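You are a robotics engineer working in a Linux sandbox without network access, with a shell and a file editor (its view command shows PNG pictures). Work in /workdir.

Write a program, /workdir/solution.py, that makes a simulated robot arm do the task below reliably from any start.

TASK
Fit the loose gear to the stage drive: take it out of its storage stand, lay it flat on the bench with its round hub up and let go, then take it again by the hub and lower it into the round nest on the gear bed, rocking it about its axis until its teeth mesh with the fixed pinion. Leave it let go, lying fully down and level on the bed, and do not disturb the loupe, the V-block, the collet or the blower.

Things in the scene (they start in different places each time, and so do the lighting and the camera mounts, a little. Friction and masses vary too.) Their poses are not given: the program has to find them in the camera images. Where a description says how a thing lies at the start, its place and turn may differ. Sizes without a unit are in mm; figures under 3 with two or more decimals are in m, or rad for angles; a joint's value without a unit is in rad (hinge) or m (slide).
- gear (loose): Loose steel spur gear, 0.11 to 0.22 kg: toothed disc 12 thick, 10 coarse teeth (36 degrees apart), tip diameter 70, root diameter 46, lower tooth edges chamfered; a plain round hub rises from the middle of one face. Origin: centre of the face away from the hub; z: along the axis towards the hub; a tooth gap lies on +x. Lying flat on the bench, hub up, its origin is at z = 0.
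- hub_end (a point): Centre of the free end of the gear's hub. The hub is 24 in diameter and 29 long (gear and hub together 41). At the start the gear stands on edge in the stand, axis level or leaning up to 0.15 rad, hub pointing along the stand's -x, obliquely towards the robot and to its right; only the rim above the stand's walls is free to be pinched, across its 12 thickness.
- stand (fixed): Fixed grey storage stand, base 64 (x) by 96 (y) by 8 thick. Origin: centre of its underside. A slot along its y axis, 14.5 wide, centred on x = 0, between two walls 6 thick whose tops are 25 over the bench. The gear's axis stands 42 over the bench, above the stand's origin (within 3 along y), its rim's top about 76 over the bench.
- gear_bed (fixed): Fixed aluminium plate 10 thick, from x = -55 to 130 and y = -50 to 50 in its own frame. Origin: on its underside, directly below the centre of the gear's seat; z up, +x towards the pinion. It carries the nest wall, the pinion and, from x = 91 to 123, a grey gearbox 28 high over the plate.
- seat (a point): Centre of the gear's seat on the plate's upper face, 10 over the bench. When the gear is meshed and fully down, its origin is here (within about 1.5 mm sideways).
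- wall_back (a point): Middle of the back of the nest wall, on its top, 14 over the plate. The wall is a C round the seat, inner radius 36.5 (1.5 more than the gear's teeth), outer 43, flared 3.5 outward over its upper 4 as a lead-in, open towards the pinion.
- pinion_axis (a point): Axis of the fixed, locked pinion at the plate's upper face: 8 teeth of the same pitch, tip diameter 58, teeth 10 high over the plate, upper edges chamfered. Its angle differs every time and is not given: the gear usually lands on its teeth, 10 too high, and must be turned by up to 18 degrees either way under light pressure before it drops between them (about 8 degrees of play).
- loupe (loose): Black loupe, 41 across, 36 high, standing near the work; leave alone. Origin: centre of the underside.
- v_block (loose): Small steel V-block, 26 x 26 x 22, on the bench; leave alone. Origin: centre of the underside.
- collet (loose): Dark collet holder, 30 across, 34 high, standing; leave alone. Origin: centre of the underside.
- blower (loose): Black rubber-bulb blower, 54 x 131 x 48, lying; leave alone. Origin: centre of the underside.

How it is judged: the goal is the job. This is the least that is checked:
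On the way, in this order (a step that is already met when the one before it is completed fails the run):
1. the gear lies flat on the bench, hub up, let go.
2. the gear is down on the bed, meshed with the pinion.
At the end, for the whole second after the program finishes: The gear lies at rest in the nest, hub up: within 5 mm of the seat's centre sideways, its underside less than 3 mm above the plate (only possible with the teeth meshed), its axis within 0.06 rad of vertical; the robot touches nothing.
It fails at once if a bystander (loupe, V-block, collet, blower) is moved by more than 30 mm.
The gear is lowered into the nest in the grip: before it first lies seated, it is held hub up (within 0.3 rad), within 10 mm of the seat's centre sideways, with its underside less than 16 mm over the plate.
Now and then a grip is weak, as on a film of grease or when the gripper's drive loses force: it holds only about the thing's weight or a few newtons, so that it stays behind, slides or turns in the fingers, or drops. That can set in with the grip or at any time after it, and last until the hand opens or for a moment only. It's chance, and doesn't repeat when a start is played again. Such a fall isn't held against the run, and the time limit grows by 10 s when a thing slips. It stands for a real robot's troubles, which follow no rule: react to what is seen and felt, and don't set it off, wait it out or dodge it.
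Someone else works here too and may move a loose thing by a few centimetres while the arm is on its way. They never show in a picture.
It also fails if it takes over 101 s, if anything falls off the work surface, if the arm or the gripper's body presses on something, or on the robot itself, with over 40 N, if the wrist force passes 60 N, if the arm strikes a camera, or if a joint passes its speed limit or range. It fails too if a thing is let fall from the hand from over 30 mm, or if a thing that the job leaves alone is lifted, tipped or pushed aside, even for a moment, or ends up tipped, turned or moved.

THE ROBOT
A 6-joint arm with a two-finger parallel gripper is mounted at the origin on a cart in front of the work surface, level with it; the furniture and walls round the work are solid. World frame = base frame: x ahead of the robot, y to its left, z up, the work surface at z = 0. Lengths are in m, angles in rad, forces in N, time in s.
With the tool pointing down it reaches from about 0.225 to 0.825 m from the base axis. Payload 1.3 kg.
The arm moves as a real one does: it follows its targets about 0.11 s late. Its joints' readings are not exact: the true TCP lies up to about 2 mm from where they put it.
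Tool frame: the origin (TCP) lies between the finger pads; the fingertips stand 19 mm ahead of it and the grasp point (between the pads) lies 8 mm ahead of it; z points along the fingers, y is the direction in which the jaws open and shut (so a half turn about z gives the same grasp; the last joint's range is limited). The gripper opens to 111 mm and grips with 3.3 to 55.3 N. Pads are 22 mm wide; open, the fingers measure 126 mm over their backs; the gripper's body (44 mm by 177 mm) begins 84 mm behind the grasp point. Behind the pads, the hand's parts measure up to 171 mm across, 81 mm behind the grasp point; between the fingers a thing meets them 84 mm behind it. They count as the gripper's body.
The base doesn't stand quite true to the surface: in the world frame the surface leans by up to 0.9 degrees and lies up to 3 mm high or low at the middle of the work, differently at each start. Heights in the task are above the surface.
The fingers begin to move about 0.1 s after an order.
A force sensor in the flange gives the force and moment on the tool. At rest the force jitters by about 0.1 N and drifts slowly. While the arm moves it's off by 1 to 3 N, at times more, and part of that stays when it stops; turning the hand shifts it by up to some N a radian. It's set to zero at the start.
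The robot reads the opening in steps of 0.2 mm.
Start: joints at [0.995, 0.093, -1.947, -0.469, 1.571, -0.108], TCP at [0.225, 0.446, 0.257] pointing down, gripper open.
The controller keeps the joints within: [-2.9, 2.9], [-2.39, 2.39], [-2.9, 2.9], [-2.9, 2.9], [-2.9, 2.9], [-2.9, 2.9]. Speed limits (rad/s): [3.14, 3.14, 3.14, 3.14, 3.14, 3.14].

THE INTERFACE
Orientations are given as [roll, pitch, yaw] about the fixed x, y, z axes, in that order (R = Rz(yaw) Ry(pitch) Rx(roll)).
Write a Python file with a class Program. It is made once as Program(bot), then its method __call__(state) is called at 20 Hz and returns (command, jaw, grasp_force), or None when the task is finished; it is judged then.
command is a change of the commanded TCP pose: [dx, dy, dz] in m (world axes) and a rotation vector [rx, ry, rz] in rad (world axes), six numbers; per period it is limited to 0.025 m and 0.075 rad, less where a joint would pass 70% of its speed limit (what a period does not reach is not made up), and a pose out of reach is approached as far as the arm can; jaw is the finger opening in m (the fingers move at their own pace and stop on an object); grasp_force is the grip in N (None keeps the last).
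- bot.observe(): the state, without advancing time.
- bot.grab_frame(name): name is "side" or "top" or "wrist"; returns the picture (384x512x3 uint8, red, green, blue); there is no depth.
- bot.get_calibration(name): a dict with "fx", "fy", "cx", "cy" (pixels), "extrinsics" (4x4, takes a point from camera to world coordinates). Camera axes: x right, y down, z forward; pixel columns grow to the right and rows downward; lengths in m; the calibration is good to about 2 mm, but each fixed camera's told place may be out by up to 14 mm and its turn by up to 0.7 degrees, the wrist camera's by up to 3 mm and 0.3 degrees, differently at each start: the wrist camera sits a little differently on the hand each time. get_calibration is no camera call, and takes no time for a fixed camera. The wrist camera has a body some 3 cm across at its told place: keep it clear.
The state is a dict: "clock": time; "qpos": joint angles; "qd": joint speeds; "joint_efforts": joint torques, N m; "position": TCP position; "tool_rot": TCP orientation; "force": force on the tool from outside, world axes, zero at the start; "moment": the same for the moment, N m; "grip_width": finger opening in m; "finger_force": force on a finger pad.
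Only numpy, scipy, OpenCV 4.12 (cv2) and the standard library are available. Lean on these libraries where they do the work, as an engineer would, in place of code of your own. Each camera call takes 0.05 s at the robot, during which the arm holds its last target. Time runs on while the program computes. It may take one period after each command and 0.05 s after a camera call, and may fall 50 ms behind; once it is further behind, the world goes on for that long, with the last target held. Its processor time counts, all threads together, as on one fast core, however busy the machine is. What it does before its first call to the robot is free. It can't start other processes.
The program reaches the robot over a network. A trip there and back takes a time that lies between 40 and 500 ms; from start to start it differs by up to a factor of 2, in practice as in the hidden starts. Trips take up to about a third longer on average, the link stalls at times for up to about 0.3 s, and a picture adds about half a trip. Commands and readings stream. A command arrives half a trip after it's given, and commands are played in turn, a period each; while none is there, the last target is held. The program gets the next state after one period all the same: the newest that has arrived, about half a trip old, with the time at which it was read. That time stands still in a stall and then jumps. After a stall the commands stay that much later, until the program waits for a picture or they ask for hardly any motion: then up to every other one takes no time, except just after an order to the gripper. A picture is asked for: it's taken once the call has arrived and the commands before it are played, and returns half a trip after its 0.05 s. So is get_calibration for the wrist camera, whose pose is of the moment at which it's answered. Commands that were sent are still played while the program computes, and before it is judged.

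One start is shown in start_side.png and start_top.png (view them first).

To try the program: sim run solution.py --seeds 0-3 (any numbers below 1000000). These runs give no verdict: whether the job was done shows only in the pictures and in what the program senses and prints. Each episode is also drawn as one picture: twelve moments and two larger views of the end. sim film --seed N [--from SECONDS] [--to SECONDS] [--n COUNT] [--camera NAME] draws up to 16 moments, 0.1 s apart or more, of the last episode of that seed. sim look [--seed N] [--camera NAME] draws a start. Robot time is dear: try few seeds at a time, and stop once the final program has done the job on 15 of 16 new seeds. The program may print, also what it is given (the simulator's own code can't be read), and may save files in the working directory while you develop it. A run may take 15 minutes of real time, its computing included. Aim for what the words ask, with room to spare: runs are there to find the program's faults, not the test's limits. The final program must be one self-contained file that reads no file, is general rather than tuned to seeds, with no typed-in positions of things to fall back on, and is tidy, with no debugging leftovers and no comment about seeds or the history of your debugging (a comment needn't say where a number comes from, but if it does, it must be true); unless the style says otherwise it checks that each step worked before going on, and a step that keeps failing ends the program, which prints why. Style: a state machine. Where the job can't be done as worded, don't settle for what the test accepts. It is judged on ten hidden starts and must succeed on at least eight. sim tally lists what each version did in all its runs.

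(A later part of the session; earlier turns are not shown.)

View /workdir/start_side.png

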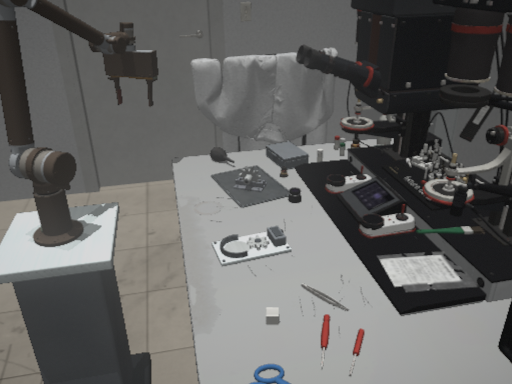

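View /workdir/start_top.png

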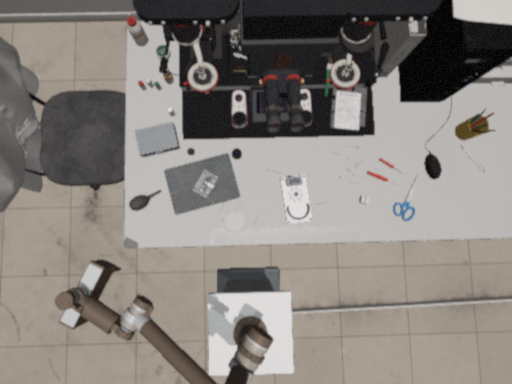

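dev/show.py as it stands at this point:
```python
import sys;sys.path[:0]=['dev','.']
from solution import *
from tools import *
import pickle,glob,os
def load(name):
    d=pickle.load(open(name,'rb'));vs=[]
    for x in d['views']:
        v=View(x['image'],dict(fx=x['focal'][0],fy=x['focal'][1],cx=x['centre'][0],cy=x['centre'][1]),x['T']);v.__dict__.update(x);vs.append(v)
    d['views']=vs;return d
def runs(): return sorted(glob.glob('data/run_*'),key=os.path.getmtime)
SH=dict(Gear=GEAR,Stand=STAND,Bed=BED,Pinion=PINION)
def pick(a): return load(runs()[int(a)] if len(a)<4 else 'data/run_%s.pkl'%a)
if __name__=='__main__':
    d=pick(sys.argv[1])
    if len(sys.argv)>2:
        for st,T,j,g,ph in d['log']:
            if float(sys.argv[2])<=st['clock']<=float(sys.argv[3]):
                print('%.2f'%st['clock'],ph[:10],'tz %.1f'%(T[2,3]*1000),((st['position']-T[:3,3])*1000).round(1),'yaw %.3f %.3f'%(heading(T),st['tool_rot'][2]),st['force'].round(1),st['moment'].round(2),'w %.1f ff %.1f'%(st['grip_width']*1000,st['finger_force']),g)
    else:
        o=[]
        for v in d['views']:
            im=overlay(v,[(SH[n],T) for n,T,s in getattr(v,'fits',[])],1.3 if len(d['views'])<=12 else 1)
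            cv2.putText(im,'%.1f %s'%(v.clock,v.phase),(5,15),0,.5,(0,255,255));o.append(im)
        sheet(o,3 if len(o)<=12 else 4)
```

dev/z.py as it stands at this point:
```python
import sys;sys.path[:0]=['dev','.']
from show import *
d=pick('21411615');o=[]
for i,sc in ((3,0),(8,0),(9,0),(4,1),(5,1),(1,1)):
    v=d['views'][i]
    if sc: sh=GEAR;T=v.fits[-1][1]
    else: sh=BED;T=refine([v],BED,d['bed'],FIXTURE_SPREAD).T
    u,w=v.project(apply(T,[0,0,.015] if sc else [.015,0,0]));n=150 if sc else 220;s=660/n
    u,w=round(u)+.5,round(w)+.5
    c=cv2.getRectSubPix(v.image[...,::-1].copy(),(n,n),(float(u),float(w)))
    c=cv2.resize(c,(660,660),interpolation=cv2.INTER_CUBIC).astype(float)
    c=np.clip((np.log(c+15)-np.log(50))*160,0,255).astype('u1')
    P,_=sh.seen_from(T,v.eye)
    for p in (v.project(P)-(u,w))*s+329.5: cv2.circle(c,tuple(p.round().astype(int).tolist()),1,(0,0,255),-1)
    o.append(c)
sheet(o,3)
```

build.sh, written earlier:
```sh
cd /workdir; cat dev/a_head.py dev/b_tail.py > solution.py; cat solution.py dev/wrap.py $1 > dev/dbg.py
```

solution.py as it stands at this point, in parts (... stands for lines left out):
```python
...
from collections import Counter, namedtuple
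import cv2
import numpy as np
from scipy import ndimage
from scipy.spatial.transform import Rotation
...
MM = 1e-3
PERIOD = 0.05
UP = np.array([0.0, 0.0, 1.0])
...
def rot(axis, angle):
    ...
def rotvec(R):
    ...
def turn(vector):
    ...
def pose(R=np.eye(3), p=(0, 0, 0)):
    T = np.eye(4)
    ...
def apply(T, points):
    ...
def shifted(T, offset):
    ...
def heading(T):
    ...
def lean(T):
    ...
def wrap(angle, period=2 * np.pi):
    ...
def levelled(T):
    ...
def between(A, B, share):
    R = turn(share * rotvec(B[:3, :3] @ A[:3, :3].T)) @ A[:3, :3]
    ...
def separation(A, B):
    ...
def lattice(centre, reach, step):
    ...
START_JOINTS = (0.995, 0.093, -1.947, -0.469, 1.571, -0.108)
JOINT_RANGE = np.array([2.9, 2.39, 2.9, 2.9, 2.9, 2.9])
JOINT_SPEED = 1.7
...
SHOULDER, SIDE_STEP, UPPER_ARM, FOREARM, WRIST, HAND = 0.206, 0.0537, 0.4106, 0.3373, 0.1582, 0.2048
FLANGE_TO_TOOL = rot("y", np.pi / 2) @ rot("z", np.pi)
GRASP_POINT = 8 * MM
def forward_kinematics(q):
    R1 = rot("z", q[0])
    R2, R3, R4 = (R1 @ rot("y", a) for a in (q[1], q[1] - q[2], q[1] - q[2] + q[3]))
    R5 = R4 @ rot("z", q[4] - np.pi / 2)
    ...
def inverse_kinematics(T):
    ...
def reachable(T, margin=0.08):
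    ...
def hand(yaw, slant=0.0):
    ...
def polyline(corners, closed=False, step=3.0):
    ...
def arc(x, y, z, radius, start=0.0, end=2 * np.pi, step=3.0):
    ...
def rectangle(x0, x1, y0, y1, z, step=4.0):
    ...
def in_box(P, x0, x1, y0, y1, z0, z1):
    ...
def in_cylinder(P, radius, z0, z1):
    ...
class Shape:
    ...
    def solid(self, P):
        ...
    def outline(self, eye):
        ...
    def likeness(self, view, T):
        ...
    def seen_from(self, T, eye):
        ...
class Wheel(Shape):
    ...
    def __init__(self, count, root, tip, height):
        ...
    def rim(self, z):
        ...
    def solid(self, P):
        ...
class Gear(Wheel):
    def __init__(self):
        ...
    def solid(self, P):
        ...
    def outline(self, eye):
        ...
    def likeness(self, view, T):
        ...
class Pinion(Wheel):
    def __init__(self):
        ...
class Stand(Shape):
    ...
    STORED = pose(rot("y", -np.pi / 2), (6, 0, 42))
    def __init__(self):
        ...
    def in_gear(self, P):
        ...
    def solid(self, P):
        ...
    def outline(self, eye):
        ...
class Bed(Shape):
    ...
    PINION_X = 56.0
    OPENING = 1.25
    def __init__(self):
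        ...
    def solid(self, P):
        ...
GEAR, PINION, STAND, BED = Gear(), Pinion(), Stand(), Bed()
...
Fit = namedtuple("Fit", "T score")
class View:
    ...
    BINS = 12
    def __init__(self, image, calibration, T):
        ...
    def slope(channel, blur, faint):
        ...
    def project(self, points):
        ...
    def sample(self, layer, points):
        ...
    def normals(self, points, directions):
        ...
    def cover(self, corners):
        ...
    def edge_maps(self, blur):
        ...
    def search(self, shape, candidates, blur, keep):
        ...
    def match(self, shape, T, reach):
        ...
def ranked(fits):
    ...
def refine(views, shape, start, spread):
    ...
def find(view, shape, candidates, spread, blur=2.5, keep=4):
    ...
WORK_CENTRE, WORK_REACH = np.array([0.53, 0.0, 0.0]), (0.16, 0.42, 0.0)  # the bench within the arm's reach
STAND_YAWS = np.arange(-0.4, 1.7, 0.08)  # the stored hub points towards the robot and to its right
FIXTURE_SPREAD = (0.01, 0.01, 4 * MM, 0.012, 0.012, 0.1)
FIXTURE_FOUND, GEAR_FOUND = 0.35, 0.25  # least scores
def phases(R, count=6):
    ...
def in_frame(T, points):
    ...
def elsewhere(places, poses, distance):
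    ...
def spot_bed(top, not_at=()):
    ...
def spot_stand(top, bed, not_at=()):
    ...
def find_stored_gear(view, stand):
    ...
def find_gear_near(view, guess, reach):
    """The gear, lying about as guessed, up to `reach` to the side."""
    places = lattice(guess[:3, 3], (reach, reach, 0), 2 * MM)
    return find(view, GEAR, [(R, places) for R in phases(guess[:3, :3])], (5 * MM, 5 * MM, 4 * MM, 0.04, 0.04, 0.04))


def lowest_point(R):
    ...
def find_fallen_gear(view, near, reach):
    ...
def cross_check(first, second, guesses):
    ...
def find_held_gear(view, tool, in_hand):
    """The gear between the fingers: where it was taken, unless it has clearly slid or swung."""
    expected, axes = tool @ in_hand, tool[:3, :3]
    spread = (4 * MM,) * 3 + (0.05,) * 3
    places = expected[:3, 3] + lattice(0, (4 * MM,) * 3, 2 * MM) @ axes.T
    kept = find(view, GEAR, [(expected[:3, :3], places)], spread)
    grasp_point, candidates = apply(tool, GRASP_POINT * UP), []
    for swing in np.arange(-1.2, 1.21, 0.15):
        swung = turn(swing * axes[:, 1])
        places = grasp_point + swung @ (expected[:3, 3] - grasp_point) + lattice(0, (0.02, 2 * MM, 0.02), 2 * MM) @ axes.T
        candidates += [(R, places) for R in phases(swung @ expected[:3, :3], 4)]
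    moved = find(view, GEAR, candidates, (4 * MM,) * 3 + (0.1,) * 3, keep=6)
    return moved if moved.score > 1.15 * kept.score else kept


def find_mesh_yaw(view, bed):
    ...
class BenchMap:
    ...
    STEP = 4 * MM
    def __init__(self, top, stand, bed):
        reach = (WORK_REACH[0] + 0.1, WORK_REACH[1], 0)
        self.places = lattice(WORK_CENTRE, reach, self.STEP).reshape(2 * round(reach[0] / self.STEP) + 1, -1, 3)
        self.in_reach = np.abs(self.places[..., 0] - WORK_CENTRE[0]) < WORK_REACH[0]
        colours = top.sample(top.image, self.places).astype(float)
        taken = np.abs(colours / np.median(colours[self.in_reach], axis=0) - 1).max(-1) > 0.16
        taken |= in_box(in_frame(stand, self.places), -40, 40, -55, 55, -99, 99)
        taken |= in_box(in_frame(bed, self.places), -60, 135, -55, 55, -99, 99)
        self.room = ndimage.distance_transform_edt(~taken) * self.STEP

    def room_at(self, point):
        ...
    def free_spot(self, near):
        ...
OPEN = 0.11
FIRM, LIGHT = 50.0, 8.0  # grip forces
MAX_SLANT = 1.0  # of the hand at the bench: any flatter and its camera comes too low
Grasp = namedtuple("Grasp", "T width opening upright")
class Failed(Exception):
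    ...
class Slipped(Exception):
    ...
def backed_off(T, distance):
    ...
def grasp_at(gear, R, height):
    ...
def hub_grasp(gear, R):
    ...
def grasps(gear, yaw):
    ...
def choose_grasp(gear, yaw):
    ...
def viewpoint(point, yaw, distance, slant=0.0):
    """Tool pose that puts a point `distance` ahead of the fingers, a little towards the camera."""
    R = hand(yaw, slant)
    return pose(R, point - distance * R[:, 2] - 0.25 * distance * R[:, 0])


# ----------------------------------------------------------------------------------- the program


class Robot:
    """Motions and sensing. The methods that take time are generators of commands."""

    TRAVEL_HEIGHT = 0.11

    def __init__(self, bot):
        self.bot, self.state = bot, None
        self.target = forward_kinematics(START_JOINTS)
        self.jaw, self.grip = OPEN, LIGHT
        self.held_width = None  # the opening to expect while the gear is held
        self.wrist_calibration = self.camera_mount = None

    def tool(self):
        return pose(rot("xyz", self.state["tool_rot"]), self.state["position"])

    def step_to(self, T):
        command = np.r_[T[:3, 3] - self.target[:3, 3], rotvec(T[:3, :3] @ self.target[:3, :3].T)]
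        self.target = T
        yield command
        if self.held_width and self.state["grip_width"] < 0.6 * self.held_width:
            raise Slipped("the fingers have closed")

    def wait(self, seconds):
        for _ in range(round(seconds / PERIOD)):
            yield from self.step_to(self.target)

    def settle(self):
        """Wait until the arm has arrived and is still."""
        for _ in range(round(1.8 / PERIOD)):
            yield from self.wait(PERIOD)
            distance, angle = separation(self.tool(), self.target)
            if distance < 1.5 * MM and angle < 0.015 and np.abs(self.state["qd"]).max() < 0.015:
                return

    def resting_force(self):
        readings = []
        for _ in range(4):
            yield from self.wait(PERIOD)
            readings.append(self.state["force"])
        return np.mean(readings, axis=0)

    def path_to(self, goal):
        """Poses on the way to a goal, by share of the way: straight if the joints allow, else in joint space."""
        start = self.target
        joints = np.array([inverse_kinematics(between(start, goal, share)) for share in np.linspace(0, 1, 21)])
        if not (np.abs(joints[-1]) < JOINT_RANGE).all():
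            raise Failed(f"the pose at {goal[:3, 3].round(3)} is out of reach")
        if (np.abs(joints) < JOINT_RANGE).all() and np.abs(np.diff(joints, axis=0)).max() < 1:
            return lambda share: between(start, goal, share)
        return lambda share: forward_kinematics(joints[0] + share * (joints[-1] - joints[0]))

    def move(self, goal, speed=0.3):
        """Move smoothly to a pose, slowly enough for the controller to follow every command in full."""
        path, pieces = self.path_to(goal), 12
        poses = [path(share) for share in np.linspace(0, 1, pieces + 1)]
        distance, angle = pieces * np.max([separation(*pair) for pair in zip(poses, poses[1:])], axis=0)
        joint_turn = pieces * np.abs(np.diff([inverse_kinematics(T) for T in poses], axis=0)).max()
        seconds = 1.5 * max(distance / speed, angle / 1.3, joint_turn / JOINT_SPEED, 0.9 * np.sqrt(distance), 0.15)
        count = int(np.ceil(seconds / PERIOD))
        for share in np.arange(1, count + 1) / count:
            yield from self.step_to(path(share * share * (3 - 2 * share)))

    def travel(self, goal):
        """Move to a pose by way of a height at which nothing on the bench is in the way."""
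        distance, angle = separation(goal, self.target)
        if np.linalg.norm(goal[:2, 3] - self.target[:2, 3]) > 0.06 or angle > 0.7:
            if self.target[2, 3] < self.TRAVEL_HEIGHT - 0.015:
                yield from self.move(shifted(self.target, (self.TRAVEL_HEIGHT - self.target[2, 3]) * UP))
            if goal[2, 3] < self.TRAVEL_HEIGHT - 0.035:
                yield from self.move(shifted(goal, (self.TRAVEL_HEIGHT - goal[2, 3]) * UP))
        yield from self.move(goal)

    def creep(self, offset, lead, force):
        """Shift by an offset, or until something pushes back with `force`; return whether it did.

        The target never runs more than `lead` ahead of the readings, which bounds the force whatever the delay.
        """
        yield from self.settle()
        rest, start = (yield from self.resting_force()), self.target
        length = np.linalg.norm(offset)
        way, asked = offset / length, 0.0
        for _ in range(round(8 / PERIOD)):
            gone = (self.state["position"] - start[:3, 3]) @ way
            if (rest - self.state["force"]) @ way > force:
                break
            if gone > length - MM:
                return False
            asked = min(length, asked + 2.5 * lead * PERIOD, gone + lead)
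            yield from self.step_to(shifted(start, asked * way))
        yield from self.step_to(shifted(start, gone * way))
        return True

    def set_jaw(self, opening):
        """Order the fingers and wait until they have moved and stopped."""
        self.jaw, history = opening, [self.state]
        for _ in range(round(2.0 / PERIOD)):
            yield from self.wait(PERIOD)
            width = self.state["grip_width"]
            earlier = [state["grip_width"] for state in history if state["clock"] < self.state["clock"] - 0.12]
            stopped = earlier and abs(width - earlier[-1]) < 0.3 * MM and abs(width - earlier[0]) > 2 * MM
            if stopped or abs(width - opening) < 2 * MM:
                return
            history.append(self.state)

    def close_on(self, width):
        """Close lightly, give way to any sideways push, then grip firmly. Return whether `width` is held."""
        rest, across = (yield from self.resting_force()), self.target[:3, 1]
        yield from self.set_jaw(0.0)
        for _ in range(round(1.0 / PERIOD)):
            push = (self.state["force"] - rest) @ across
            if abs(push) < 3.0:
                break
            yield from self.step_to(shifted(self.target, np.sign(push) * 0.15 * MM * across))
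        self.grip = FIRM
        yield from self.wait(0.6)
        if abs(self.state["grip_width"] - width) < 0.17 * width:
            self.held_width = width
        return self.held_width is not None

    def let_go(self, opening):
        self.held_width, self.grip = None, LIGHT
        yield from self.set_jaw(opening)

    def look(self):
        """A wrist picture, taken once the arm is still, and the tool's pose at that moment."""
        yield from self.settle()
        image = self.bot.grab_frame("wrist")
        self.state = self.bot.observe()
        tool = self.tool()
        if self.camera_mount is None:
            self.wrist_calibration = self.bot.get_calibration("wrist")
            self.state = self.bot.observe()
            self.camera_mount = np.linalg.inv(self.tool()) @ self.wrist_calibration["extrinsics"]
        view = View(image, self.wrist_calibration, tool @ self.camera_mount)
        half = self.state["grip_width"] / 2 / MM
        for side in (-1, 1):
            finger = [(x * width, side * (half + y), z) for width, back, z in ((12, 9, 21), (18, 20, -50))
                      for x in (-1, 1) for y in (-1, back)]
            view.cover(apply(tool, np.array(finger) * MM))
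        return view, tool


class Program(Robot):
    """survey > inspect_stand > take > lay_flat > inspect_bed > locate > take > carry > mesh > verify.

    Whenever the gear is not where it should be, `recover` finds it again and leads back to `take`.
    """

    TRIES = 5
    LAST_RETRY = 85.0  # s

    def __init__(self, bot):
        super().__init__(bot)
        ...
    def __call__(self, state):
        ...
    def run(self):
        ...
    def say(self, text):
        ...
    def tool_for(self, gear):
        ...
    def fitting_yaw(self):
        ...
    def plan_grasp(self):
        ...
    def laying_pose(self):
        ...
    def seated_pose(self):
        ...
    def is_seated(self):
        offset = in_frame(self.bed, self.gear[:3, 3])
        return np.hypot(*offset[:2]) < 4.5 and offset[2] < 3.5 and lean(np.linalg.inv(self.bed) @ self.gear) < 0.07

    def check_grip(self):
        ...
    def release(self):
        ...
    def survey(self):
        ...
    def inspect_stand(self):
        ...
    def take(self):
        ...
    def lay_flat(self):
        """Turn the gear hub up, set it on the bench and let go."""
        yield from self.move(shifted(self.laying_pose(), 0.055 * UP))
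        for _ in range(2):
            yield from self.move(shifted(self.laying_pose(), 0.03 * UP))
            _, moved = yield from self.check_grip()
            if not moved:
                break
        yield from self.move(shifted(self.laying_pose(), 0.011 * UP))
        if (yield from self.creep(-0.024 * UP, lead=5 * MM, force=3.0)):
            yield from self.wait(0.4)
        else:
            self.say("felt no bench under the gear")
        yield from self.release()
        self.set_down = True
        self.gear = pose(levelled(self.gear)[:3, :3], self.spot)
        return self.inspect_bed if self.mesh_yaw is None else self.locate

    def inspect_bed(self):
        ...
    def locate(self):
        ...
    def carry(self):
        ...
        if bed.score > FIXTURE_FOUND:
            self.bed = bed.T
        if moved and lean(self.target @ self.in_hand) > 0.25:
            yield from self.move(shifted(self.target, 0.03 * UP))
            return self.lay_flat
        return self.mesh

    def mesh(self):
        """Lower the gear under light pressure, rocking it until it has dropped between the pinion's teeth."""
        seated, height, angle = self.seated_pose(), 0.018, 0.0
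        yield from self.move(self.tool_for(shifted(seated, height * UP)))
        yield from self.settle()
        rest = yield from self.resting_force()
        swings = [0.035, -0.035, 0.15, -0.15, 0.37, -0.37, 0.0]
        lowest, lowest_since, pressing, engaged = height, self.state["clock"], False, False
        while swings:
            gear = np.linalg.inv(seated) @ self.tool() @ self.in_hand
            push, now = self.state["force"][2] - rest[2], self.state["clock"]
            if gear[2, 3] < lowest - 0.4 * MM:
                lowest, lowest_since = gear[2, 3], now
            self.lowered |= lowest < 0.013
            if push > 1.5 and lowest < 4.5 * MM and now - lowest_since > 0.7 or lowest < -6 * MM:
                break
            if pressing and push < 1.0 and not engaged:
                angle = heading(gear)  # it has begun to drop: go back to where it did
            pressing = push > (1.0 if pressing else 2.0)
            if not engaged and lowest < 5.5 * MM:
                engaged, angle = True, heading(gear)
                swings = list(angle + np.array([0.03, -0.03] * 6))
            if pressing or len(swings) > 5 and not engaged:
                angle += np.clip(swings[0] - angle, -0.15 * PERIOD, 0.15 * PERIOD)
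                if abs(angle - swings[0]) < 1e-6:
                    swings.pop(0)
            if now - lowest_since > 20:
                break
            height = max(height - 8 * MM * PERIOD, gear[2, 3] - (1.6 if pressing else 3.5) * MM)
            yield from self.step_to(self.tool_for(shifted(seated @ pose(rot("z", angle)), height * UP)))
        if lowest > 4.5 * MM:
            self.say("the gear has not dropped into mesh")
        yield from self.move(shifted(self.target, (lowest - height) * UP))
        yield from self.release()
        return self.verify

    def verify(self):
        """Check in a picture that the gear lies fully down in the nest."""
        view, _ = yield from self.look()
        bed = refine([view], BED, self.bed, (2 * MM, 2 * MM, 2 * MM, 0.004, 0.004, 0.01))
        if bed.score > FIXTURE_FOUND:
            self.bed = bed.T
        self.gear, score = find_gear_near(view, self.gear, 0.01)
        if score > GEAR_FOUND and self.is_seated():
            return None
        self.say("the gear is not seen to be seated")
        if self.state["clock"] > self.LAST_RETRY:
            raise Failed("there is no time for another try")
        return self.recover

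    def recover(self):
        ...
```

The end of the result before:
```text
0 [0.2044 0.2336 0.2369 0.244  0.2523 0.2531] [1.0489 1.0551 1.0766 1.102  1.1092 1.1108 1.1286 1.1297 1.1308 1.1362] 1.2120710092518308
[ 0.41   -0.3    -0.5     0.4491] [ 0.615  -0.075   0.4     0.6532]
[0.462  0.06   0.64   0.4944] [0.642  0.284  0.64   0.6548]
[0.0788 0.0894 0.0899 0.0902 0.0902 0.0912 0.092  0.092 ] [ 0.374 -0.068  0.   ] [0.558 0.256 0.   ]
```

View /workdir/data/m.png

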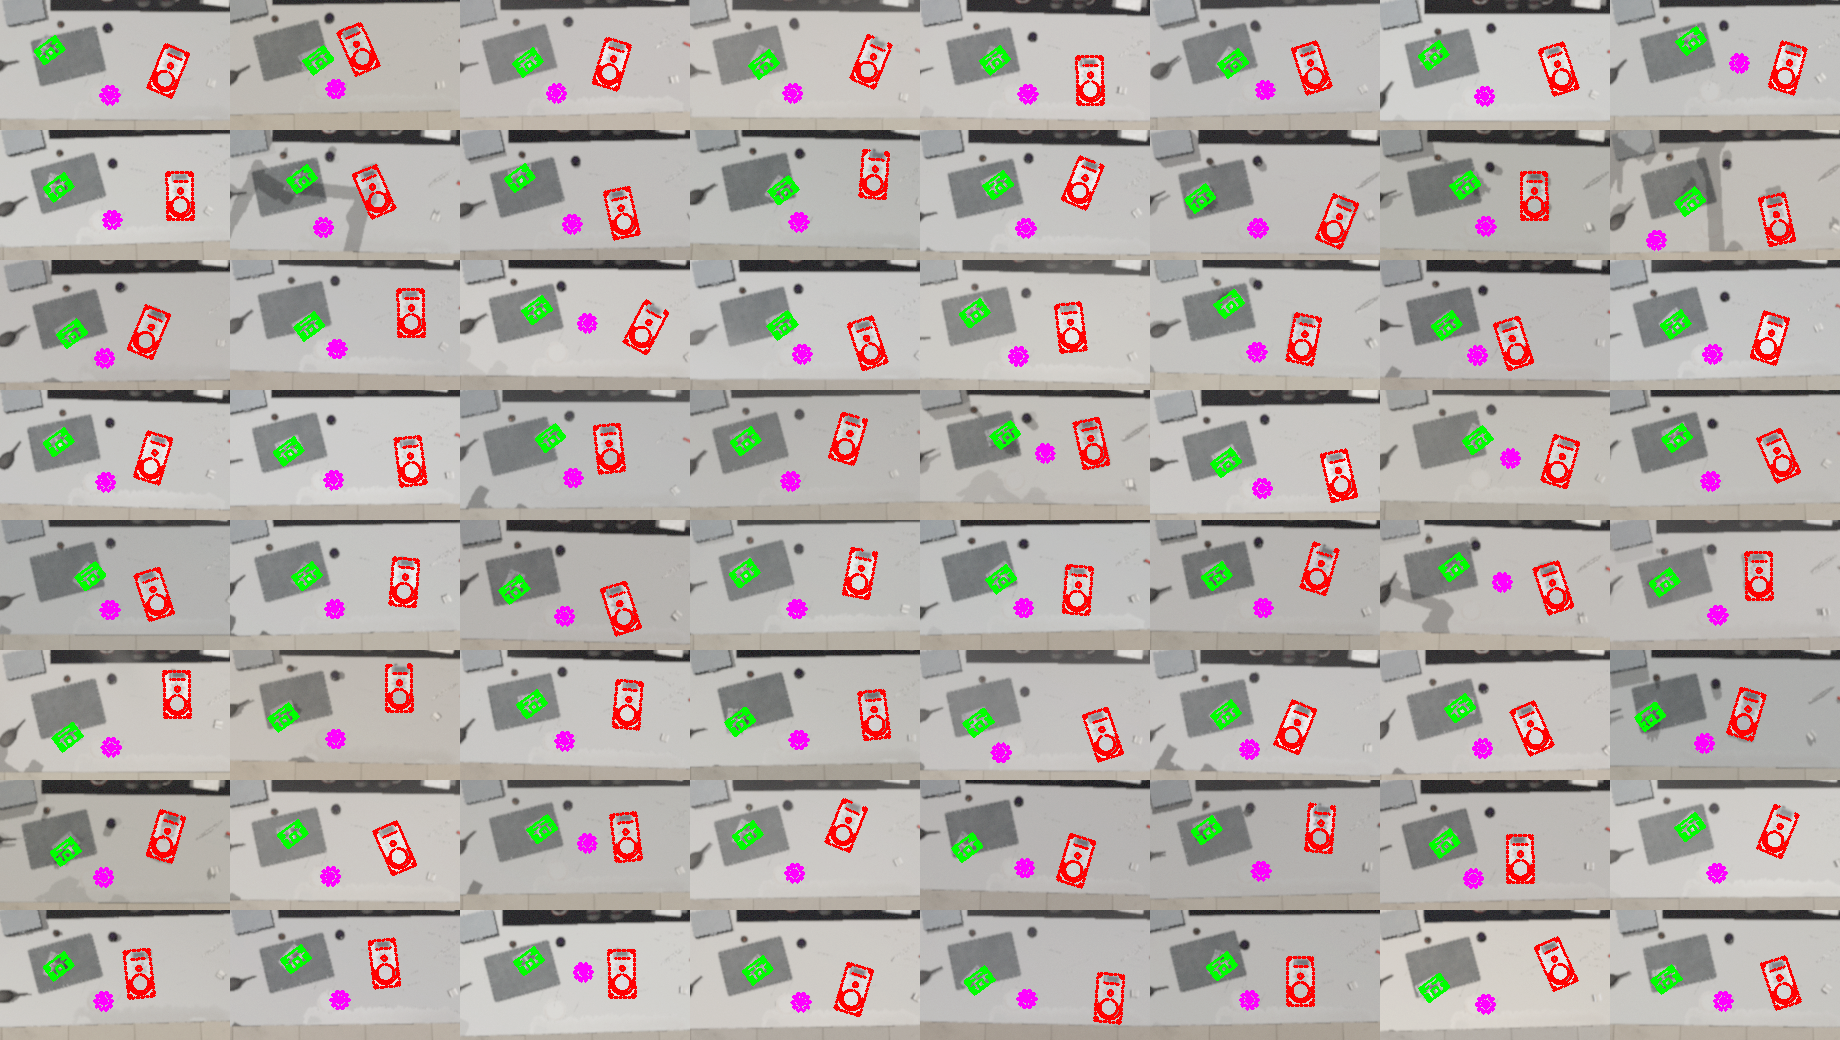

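```bash
cd /workdir; python3 - <<'E'
s=open('/workdir/dev/b_tail.py').read()
s=s.replace('''        self.in_reach = np.abs(self.places[..., 0] - WORK_CENTRE[0]) < WORK_REACH[0]
''','''        self.inner = np.abs(self.places[..., 0] - WORK_CENTRE[0]) < 0.7 * WORK_REACH[0]  # well in from the edge
''').replace("self.in_reach","self.inner")
i=s.index("    def mesh(self)");j=s.index("    def verify(self)")
s=s[:i]+'''    def mesh(self):
        """Lower the gear under light pressure, rocking it: a little while it sinks, ever wider while it is stuck."""
        seated, height = self.seated_pose(), 0.018
        yield from self.move(self.tool_for(shifted(seated, height * UP)))
        yield from self.settle()
        rest_force, rest_twist = (yield from self.resting_force()), self.state["moment"][2]
        angle, way, middle, span = 0.0, 1, 0.0, self.ROCK_NARROW
        lowest, sank_at, stuck = height, self.state["clock"], False
        while lowest > -5 * MM:
            gear = np.linalg.inv(seated) @ self.tool() @ self.in_hand
            pressing = self.state["force"][2] - rest_force[2] > 1.8
            if gear[2, 3] < lowest - 0.4 * MM:
                lowest, sank_at = gear[2, 3], self.state["clock"]
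            halted = self.state["clock"] - sank_at
            self.lowered |= lowest < 0.013
            if pressing and lowest < self.DOWN and halted > 0.6 or halted > 16:
                break
            if stuck and not (pressing and halted > 0.4):
                # It has begun to drop. The readings lag, so go back to the angle at which it did.
                angle = middle = heading(gear)
                span = self.ROCK_NARROW
            stuck = pressing and halted > 0.4 and lowest > self.DOWN
            teeth_resist = way * (self.state["moment"][2] - rest_twist) < -0.4
            if way * (angle - middle) > span or teeth_resist:
                way = -way
                if stuck and not teeth_resist:
                    span = min(span + 0.11, self.ROCK_WIDE)
            angle += way * self.ROCK_RATE * PERIOD
            height = max(height - 7 * MM * PERIOD, gear[2, 3] - (1.6 if pressing else 3.0) * MM)
            yield from self.step_to(self.tool_for(shifted(seated @ pose(rot("z", angle)), height * UP)))
        if lowest > self.DOWN:
            self.say("the gear has not dropped into mesh")
        yield from self.move(self.tool_for(shifted(seated @ pose(rot("z", heading(gear))), lowest * UP)))
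        yield from self.release()
        return self.verify

'''+s[j:]
s=s.replace('''    LAST_RETRY = 85.0  # s
''','''    LAST_RETRY = 85.0  # s
    ROCK_NARROW, ROCK_WIDE, ROCK_RATE = 0.03, 0.36, 0.15  # rad, rad, rad/s
    DOWN = 4.5 * MM  # over the plate; on the pinion's teeth the gear is 10 mm up
''')
s=s.replace("0.011 * UP))\n        if (yield from self.creep(-0.024","0.014 * UP))\n        if (yield from self.creep(-0.027")
s=s.replace('''    return find(view, GEAR, [(R, places) for R in phases(guess[:3, :3])], (5 * MM, 5 * MM, 4 * MM, 0.04, 0.04, 0.04))''','''    depth = 6 * MM if lean(guess) < 0.5 else 1.5 * MM  # seen edge-on, its size says little about its distance
    return find(view, GEAR, [(R, places) for R in phases(guess[:3, :3])], (5 * MM, 5 * MM, depth, 0.04, 0.04, 0.04))''')
s=s.replace("and offset[2] < 3.5 and","and offset[2] < 4.0 and")
s=s.replace('''    kept = find(view, GEAR, [(expected[:3, :3], places)], spread)''','''    kept = find(view, GEAR, [(expected[:3, :3], some) for some in np.array_split(places, 5)], spread, keep=5)''')
open('/workdir/dev/b_tail.py','w').write(s)
E
cat > dev/tamper_mesh.py <<'E'

_fm=find_mesh_yaw
def find_mesh_yaw(view,bed):
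    e=[.31,-.2,.13][int(abs(bed[0,3])*1e5)%3];print('TAMPER yaw',e);return _fm(view,bed)+e
E
sh dev/build.sh dev/tamper_mesh.py; sim run dev/dbg.py --seeds 5-7
```

```text
seed 5: ran (52.53 s, 1.78 s of it while the program computed)
  peaks (forces smoothed over 0.04 s; joint_speed as a share of its limit): {'wrist_N': 11.01, 'joint_speed': 0.5}
  printed:
      0.0 s  survey
      1.0 s  inspect_stand
          fit Stand 0.46 p=[567.2 172.5  -4.9] z=[0.002 0.002 1.   ] yaw=0.836 cpu=0.14
          fit Gear 0.37 p=[569.6 171.9  36.8] z=[-0.667 -0.734 -0.129] yaw=-2.972 cpu=0.06
      4.5 s  take
          fit Gear 0.34 p=[572.2 175.8  37. ] z=[-0.672 -0.728 -0.139] yaw=-2.915 cpu=0.07
     12.4 s  lay_flat
          fit Gear 0.36 p=[421.5   5.4  26.3] z=[-0.     0.009  1.   ] yaw=1.706 cpu=0.07
          fit Gear 0.48 p=[420.8  16.4  27.2] z=[ 0.011 -0.023  1.   ] yaw=2.220 cpu=0.16
          in hand [29.8 -0.6 20.6] moved [ 3.4 -0.6 -7.9] [-0.404  0.024 -0.319]
          release z-spot 2.2 slant 0.93 cam [0.4002 0.1718 0.0547]
     20.3 s  inspect_bed
          fit Bed 0.81 p=[ 435.2 -203.1    4.8] z=[ 0.003 -0.007  1.   ] yaw=-0.280 cpu=0.11
    TAMPER yaw 0.31
          fit Pinion 0.72 p=[ 488.9 -218.9    4.5] z=[ 0.003 -0.007  1.   ] yaw=0.320 cpu=0.05
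     25.6 s  locate
          fit Gear 0.68 p=[426.7   5.5  -1.7] z=[-0.002 -0.011  1.   ] yaw=2.319 cpu=0.13
     28.1 s  take
          fit Gear 0.70 p=[427.    5.5  -1.6] z=[ 0.003 -0.016  1.   ] yaw=2.320 cpu=0.10
     35.2 s  carry
          fit Gear 0.51 p=[ 435.3 -202.9   29.8] z=[0.004 0.001 1.   ] yaw=2.383 cpu=0.07
          fit Gear 0.49 p=[ 435.4 -203.2   30.7] z=[ 0.002 -0.005  1.   ] yaw=2.382 cpu=0.16
          in hand [-0.3 -0.2 38. ] moved [-0.3 -0.2  1. ] [ 0.     0.008 -0.006]
     38.1 s  mesh
          release at [ 0.3 -2.  -0. ] turn -0.147
     49.7 s  verify
          fit Gear 0.64 p=[ 435.2 -204.7    5. ] z=[ 0.003 -0.014  1.   ] yaw=2.179 cpu=0.07
          seated? [ 0.5 -1.6  0.2] lean 0.007
     51.0 s  done: the gear is meshed and seated
    data/run_214583606.pkl spot [ 0.422   0.008  -0.0017]
seed 6: ran (53.08 s, 1.81 s of it while the program computed)
  peaks (forces smoothed over 0.04 s; joint_speed as a share of its limit): {'wrist_N': 9.7, 'joint_speed': 0.52}
  printed:
      0.0 s  survey
      0.7 s  inspect_stand
          fit Stand 0.47 p=[496.9 210.   -1.1] z=[0.002 0.004 1.   ] yaw=0.842 cpu=0.16
          fit Gear 0.40 p=[497.7 212.1  40.7] z=[-0.665 -0.739 -0.113] yaw=2.600 cpu=0.06
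      4.2 s  take
          fit Gear 0.37 p=[501.6 211.8  40.9] z=[-0.669 -0.732 -0.127] yaw=2.568 cpu=0.06
     11.7 s  lay_flat
          fit Gear 0.45 p=[421.6  15.2  31.7] z=[ 0.009 -0.025  1.   ] yaw=2.234 cpu=0.07
          fit Gear 0.36 p=[421.6  15.1  31.4] z=[-0.001 -0.     1.   ] yaw=2.234 cpu=0.17
          in hand [28.3 -0.  21.6] moved [ 2.1 -0.  -7.3] [0.027 0.024 0.011]
          release z-spot 6.8 slant 0.92 cam [0.399  0.1728 0.0643]
     18.8 s  inspect_bed
          fit Bed 0.77 p=[ 402.5 -312.3   14.7] z=[ 0.005 -0.001  1.   ] yaw=-0.115 cpu=0.10
    TAMPER yaw 0.31
          fit Pinion 0.64 p=[ 458.2 -319.    14.4] z=[ 0.005 -0.001  1.   ] yaw=0.109 cpu=0.04
     23.6 s  locate
          fit Gear 0.63 p=[418.5   7.1   3.7] z=[0.01  0.002 1.   ] yaw=2.238 cpu=0.13
     26.5 s  take
          fit Gear 0.68 p=[418.9   7.3   5.1] z=[ 0.007 -0.001  1.   ] yaw=2.237 cpu=0.09
     32.7 s  carry
          fit Gear 0.57 p=[ 402.4 -312.9   42.3] z=[ 0.004 -0.01   1.   ] yaw=2.214 cpu=0.08
          fit Gear 0.56 p=[ 402.4 -312.7   41.7] z=[ 0.004 -0.007  1.   ] yaw=2.214 cpu=0.17
          in hand [ 0.5 -0.  35.5] moved [ 0.5 -0.  -1.5] [ 0.    -0.009  0.001]
     35.8 s  mesh
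          release at [1.9 0.4 1.8] turn 0.216
     50.3 s  verify
          fit Gear 0.63 p=[ 404.1 -311.3   16.1] z=[ 0.008 -0.003  1.   ] yaw=2.437 cpu=0.06
          seated? [1.2 1.2 0.9] lean 0.004
     51.6 s  done: the gear is meshed and seated
    data/run_214583710.pkl spot [0.422  0.008  0.0037]
seed 7: ran (48.54 s, 1.84 s of it while the program computed)
  peaks (forces smoothed over 0.04 s; joint_speed as a share of its limit): {'wrist_N': 11.08, 'joint_speed': 0.41}
  printed:
      0.0 s  survey
      0.8 s  inspect_stand
          fit Stand 0.47 p=[561.  134.2  -2.5] z=[0.002 0.002 1.   ] yaw=1.212 cpu=0.16
          fit Gear 0.42 p=[563.2 134.4  39.3] z=[-0.356 -0.926 -0.127] yaw=-1.766 cpu=0.07
      5.1 s  take
          fit Gear 0.37 p=[563.9 135.8  39.3] z=[-0.361 -0.927 -0.104] yaw=-2.557 cpu=0.07
     14.3 s  lay_flat
          fit Gear 0.35 p=[431.6  -9.3  27.1] z=[-0.006 -0.037  0.999] yaw=1.791 cpu=0.07
          fit Gear 0.40 p=[431.8  -9.2  25.2] z=[ 0.007 -0.184  0.983] yaw=2.140 cpu=0.16
          in hand [22.2  0.8 34.2] moved [-3.6  0.8  4.7] [-0.001  0.035  0.013]
          release z-spot 3.5 slant 0.91 cam [0.3878 0.1702 0.065 ]
     21.8 s  inspect_bed
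          fit Bed 0.84 p=[ 454.7 -176.8    8.9] z=[ 0.    -0.006  1.   ] yaw=-0.063 cpu=0.10
    TAMPER yaw 0.13
          fit Pinion 0.66 p=[ 510.6 -180.6    8.9] z=[ 0.    -0.006  1.   ] yaw=0.430 cpu=0.05
     26.9 s  locate
          fit Gear 0.66 p=[428.8   8.3   1. ] z=[-0.001 -0.01   1.   ] yaw=1.738 cpu=0.12
     29.0 s  take
          fit Gear 0.64 p=[429.2   8.2   1.6] z=[-0.007 -0.015  1.   ] yaw=1.735 cpu=0.09
     36.2 s  carry
          fit Gear 0.56 p=[ 456.1 -176.9   35.2] z=[ 0.003 -0.01   1.   ] yaw=1.875 cpu=0.08
          fit Gear 0.56 p=[ 456.1 -176.9   35.2] z=[ 0.004 -0.01   1.   ] yaw=1.876 cpu=0.18
          in hand [ 0.  -1.5 36.8] moved [ 0.  -1.5 -0.2] [-0.003 -0.004 -0.004]
     38.8 s  mesh
          release at [ 1.3 -2.2  0.5] turn -0.005
     45.8 s  verify
          fit Gear 0.60 p=[ 455.3 -178.5    9.2] z=[-0.006 -0.017  1.   ] yaw=1.842 cpu=0.08
          seated? [ 0.7 -1.4 -0. ] lean 0.011
     47.0 s  done: the gear is meshed and seated
    data/run_214580308.pkl spot [ 0.43  -0.004  0.001]
seed 5 drawn, picture: /workdir/pics/film_10_5.png
seed 6 drawn, picture: /workdir/pics/film_10_6.png
seed 7 drawn, picture: /workdir/pics/film_10_7.png
3 run
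```

```bash
cd /workdir; python3 dev/show.py 214583710 37.5 49.5 | awk 'NR%4==0' | cut -c1-110; cat > dev/z.py <<'E'
import sys;sys.path[:0]=['dev','.']
from show import *
o=[]
for r in runs()[-3:]:
  d=load(r)
  for i in (1,2):
    v=d['views'][i];T=ranked([Fit(f[1],f[2]) for f in v.fits[:1]])[0].T
    o.append(overlay(v,[(GEAR,T)],3.6,660))
sheet(o[::2]+o[1::2],3)
E
python3 dev/z.py
```

View /workdir/data/m.png

```text
37.69 mesh tz 62.0 [-0.2  0.1  2.5] yaw -1.707 -1.682 [-2.1 -7.9 -1.2] [-0.21  0.08  0.27] w 23.2 ff 50.0 50.0
37.90 mesh tz 60.6 [-0.1  0.   2.5] yaw -1.677 -1.713 [-2.  -8.  -1.3] [-0.23  0.09  0.25] w 23.2 ff 50.0 50.0
38.10 mesh tz 59.2 [-0.1  0.   2.5] yaw -1.647 -1.701 [-2.3 -7.9 -0.4] [-0.2   0.08  0.24] w 23.2 ff 50.0 50.0
38.27 mesh tz 59.9 [ 0.5 -0.7  1.6] yaw -1.677 -1.674 [-2.3 -7.8  1.5] [-0.21  0.1   0.26] w 23.2 ff 50.0 50.0
38.50 mesh tz 59.7 [ 1.  -1.7  1.6] yaw -1.707 -1.648 [-3.5 -7.2  6.8] [-0.14  0.13  0.25] w 23.0 ff 50.0 50.0
38.67 mesh tz 59.6 [ 1.3 -1.3  1.6] yaw -1.707 -1.667 [-3.1 -7.1  6.2] [-0.11  0.13  0.25] w 23.0 ff 50.0 50.0
38.90 mesh tz 59.6 [ 1.6 -0.9  1.6] yaw -1.692 -1.699 [-3.2 -6.7  6. ] [-0.02  0.09  0.27] w 23.0 ff 50.0 50.0
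39.05 mesh tz 59.6 [ 1.7 -1.   1.6] yaw -1.662 -1.695 [-2.9 -7.   5.4] [-0.14 -0.03  0.26] w 23.0 ff 50.0 50.0
39.29 mesh tz 59.6 [ 1.6 -1.   1.6] yaw -1.692 -1.691 [-1.8 -8.   5.2] [-0.33 -0.23  0.25] w 23.0 ff 50.0 50.0
39.50 mesh tz 59.6 [ 1.5 -1.2  1.6] yaw -1.722 -1.675 [-1.4 -8.5  6. ] [-0.42 -0.25  0.24] w 23.0 ff 50.0 50.0
39.70 mesh tz 59.6 [ 1.5 -0.9  1.6] yaw -1.707 -1.691 [-2.8 -7.9  7.1] [-0.18 -0.11  0.27] w 23.0 ff 50.0 50.0
39.90 mesh tz 59.5 [ 1.6 -0.5  1.6] yaw -1.677 -1.708 [-3.2 -6.8  8.5] [0.02 0.06 0.28] w 23.0 ff 50.0 50.0
40.09 mesh tz 59.6 [ 1.6 -0.8  1.6] yaw -1.647 -1.691 [-1.9 -7.9  7. ] [-0.29 -0.15  0.25] w 23.0 ff 50.0 50.0
40.29 mesh tz 59.6 [ 1.6 -1.1  1.6] yaw -1.617 -1.676 [-1.5 -8.6  6.6] [-0.45 -0.31  0.22] w 23.0 ff 50.0 50.0
40.50 mesh tz 59.6 [ 1.4 -1.3  1.6] yaw -1.587 -1.645 [-1.4 -9.1  6.2] [-0.48 -0.26  0.2 ] w 23.0 ff 50.0 50.0
40.69 mesh tz 59.6 [ 1.3 -1.5  1.6] yaw -1.557 -1.616 [-1.4 -9.4  6.6] [-0.51 -0.24  0.22] w 23.0 ff 50.0 50.0
40.89 mesh tz 59.6 [ 1.1 -1.5  1.6] yaw -1.587 -1.586 [-1.  -8.6  6.1] [-0.52 -0.25  0.23] w 23.0 ff 50.0 50.0
41.10 mesh tz 59.5 [ 1.  -1.5  1.6] yaw -1.617 -1.568 [-1.2 -9.   5.7] [-0.5  -0.23  0.21] w 23.0 ff 50.0 50.0
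41.28 mesh tz 59.4 [ 1.  -1.1  1.6] yaw -1.647 -1.590 [-2.3 -8.2  7.6] [-0.28 -0.04  0.25] w 23.0 ff 50.0 50.0
41.48 mesh tz 59.4 [ 1.  -0.8  1.6] yaw -1.677 -1.603 [-2.8 -7.2  8. ] [-0.12  0.02  0.27] w 23.0 ff 50.0 50.0
41.70 mesh tz 59.4 [ 1.2 -0.4  1.6] yaw -1.707 -1.636 [-2.9 -6.5  9.3] [0.07 0.04 0.29] w 23.0 ff 50.0 50.0
41.86 mesh tz 59.4 [ 1.5 -0.1  1.6] yaw -1.737 -1.659 [-3.  -6.2  9.5] [0.07 0.06 0.29] w 23.0 ff 50.0 50.0
42.08 mesh tz 59.5 [1.8 0.3 1.6] yaw -1.767 -1.692 [-3.7 -6.6  9.6] [0.04 0.06 0.28] w 23.0 ff 50.0 50.0
42.29 mesh tz 59.5 [2.2 0.7 1.6] yaw -1.797 -1.722 [-3.8 -6.5  9.3] [0.05 0.08 0.29] w 23.0 ff 50.0 50.0
42.48 mesh tz 59.5 [2.4 1.  1.6] yaw -1.827 -1.750 [-3.3 -7.1  8.9] [-0.05 -0.01  0.3 ] w 23.0 ff 50.0 50.0
42.69 mesh tz 59.5 [2.5 1.1 1.6] yaw -1.857 -1.781 [-2.5 -7.6  8.7] [-0.1  -0.09  0.3 ] w 23.0 ff 50.0 50.0
42.87 mesh tz 59.5 [2.5 1.1 1.6] yaw -1.887 -1.807 [-3.  -7.4  8.9] [-0.1 -0.1  0.3] w 23.0 ff 50.0 50.0
43.09 mesh tz 59.5 [2.5 1.3 1.6] yaw -1.917 -1.841 [-3.1 -7.4  9.5] [-0.1  -0.09  0.29] w 23.0 ff 50.0 50.0
43.28 mesh tz 59.5 [2.6 1.5 1.6] yaw -1.947 -1.869 [-3.3 -7.   9.5] [-0.11 -0.09  0.3 ] w 23.0 ff 50.0 50.0
43.50 mesh tz 59.4 [2.6 1.6 1.6] yaw -1.932 -1.901 [-2.6 -7.8  8.8] [-0.24 -0.18  0.3 ] w 23.0 ff 50.0 50.0
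43.59 mesh tz 59.4 [2.6 1.6 1.6] yaw -1.902 -1.915 [-2.6 -7.8  8.3] [-0.27 -0.21  0.29] w 23.0 ff 50.0 50.0
43.88 mesh tz 59.3 [2.5 1.4 1.6] yaw -1.872 -1.920 [-2.  -8.   7.4] [-0.42 -0.31  0.23] w 23.0 ff 50.0 50.0
44.08 mesh tz 59.3 [2.5 1.3 1.6] yaw -1.842 -1.912 [-1.6 -8.7  6.7] [-0.51 -0.38  0.2 ] w 23.0 ff 50.0 50.0
44.29 mesh tz 59.4 [2.1 0.7 1.6] yaw -1.812 -1.882 [-1.5 -8.6  6.5] [-0.51 -0.41  0.21] w 23.0 ff 50.0 50.0
44.50 mesh tz 59.4 [1.7 0.1 1.6] yaw -1.782 -1.852 [-1.5 -8.4  7.1] [-0.49 -0.42  0.21] w 23.0 ff 50.0 50.0
44.69 mesh tz 59.4 [ 1.4 -0.4  1.6] yaw -1.752 -1.824 [-1.5 -9.1  7. ] [-0.49 -0.43  0.22] w 23.0 ff 50.0 50.0
44.88 mesh tz 59.4 [ 1.1 -0.9  1.6] yaw -1.722 -1.797 [-1.1 -8.9  7.4] [-0.52 -0.43  0.2 ] w 23.0 ff 50.0 50.0
45.10 mesh tz 59.5 [ 0.9 -1.2  1.6] yaw -1.692 -1.765 [-1.4 -9.   7.5] [-0.59 -0.34  0.19] w 23.0 ff 50.0 50.0
45.26 mesh tz 59.5 [ 0.8 -1.5  1.6] yaw -1.662 -1.741 [-1.4 -9.3  7.9] [-0.57 -0.31  0.19] w 23.0 ff 50.0 50.0
45.50 mesh tz 59.6 [ 0.6 -1.7  1.6] yaw -1.632 -1.704 [-1.2 -9.   7.6] [-0.58 -0.31  0.19] w 23.0 ff 50.0 50.0
45.70 mesh tz 59.6 [ 0.5 -2.   1.6] yaw -1.602 -1.674 [-1.5 -9.   7.8] [-0.56 -0.31  0.19] w 23.0 ff 50.0 50.0
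45.88 mesh tz 59.7 [ 0.5 -2.1  1.6] yaw -1.572 -1.648 [-1.2 -9.3  7.6] [-0.57 -0.3   0.2 ] w 23.0 ff 50.0 50.0
46.08 mesh tz 59.7 [ 0.4 -2.2  1.6] yaw -1.542 -1.618 [-1.4 -9.   7.4] [-0.55 -0.3   0.22] w 23.0 ff 50.0 50.0
46.27 mesh tz 59.7 [ 0.4 -2.3  1.6] yaw -1.512 -1.588 [-1.1 -9.4  7.2] [-0.53 -0.29  0.2 ] w 23.0 ff 50.0 50.0
46.50 mesh tz 59.6 [ 0.3 -2.3  1.6] yaw -1.482 -1.554 [-1.  -9.   6.6] [-0.53 -0.28  0.2 ] w 23.0 ff 50.0 50.0
46.64 mesh tz 59.5 [ 0.3 -2.2  1.6] yaw -1.452 -1.532 [-1.1 -8.9  6.7] [-0.5  -0.25  0.21] w 23.0 ff 50.0 50.0
46.90 mesh tz 58.5 [-0.6  0.7  0.2] yaw -1.470 -1.484 [ 1.  -9.6 -1.7] [-0.6  -0.39  0.27] w 23.0 ff 50.0 50.0
47.09 mesh tz 57.1 [-0.6  0.8  1.4] yaw -1.470 -1.467 [ 0.8 -9.8 -1.7] [-0.63 -0.39  0.22] w 23.0 ff 50.0 50.0
47.29 mesh tz 55.7 [-0.7  0.7  2.8] yaw -1.500 -1.458 [ 0.3 -9.4 -1.9] [-0.52 -0.27  0.27] w 23.2 ff 50.0 50.0
47.50 mesh tz 54.4 [-0.6  0.6  2.7] yaw -1.500 -1.460 [-0.2 -8.7 -1.1] [-0.41 -0.14  0.26] w 23.2 ff 50.0 50.0
47.70 mesh tz 53.0 [-0.6  0.5  2.6] yaw -1.470 -1.490 [-0.4 -8.7 -1. ] [-0.34 -0.05  0.27] w 23.2 ff 50.0 50.0
47.90 mesh tz 51.6 [-0.5  0.5  2.8] yaw -1.470 -1.502 [-1.  -8.  -0.5] [-0.23  0.05  0.29] w 23.2 ff 50.0 50.0
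47.93 mesh tz 51.2 [-0.5  0.5  3. ] yaw -1.500 -1.499 [-1.  -8.1 -0.9] [-0.24  0.04  0.28] w 23.2 ff 50.0 50.0
48.24 mesh tz 50.1 [-0.2  0.6  2. ] yaw -1.500 -1.461 [-1.5 -7.5 -0.9] [-0.2   0.05  0.24] w 23.2 ff 50.0 50.0
48.48 mesh tz 50.2 [0.3 0.2 1.6] yaw -1.470 -1.480 [-2.  -6.9  1.7] [-0.03  0.24  0.29] w 23.2 ff 50.0 50.0
48.69 mesh tz 50.1 [0.5 0.6 1.6] yaw -1.470 -1.504 [-4.9 -4.7  6.4] [0.47 0.79 0.35] w 23.2 ff 50.0 50.0
48.90 mesh tz 50.1 [1.4 0.5 1.6] yaw -1.500 -1.483 [-2.9 -6.7  5.1] [0.19 0.48 0.31] w 23.2 ff 50.0 50.0
49.10 mesh tz 51.3 [1.8 0.4 0.4] yaw -1.485 -1.461 [-2.4 -6.1  6.4] [0.17 0.44 0.23] w 23.2 ff 50.0 50.0
49.30 mesh tz 52.0 [ 1.8  0.5 -0.3] yaw -1.473 -1.477 [-2.5 -6.7  6.6] [0.15 0.45 0.39] w 23.2 ff 50.0 8.0
49.49 mesh tz 52.0 [ 1.7  0.6 -0.4] yaw -1.473 -1.491 [-4.3 -5.8  7.7] [0.31 0.63 0.47] w 23.2 ff 50.0 8.0
```

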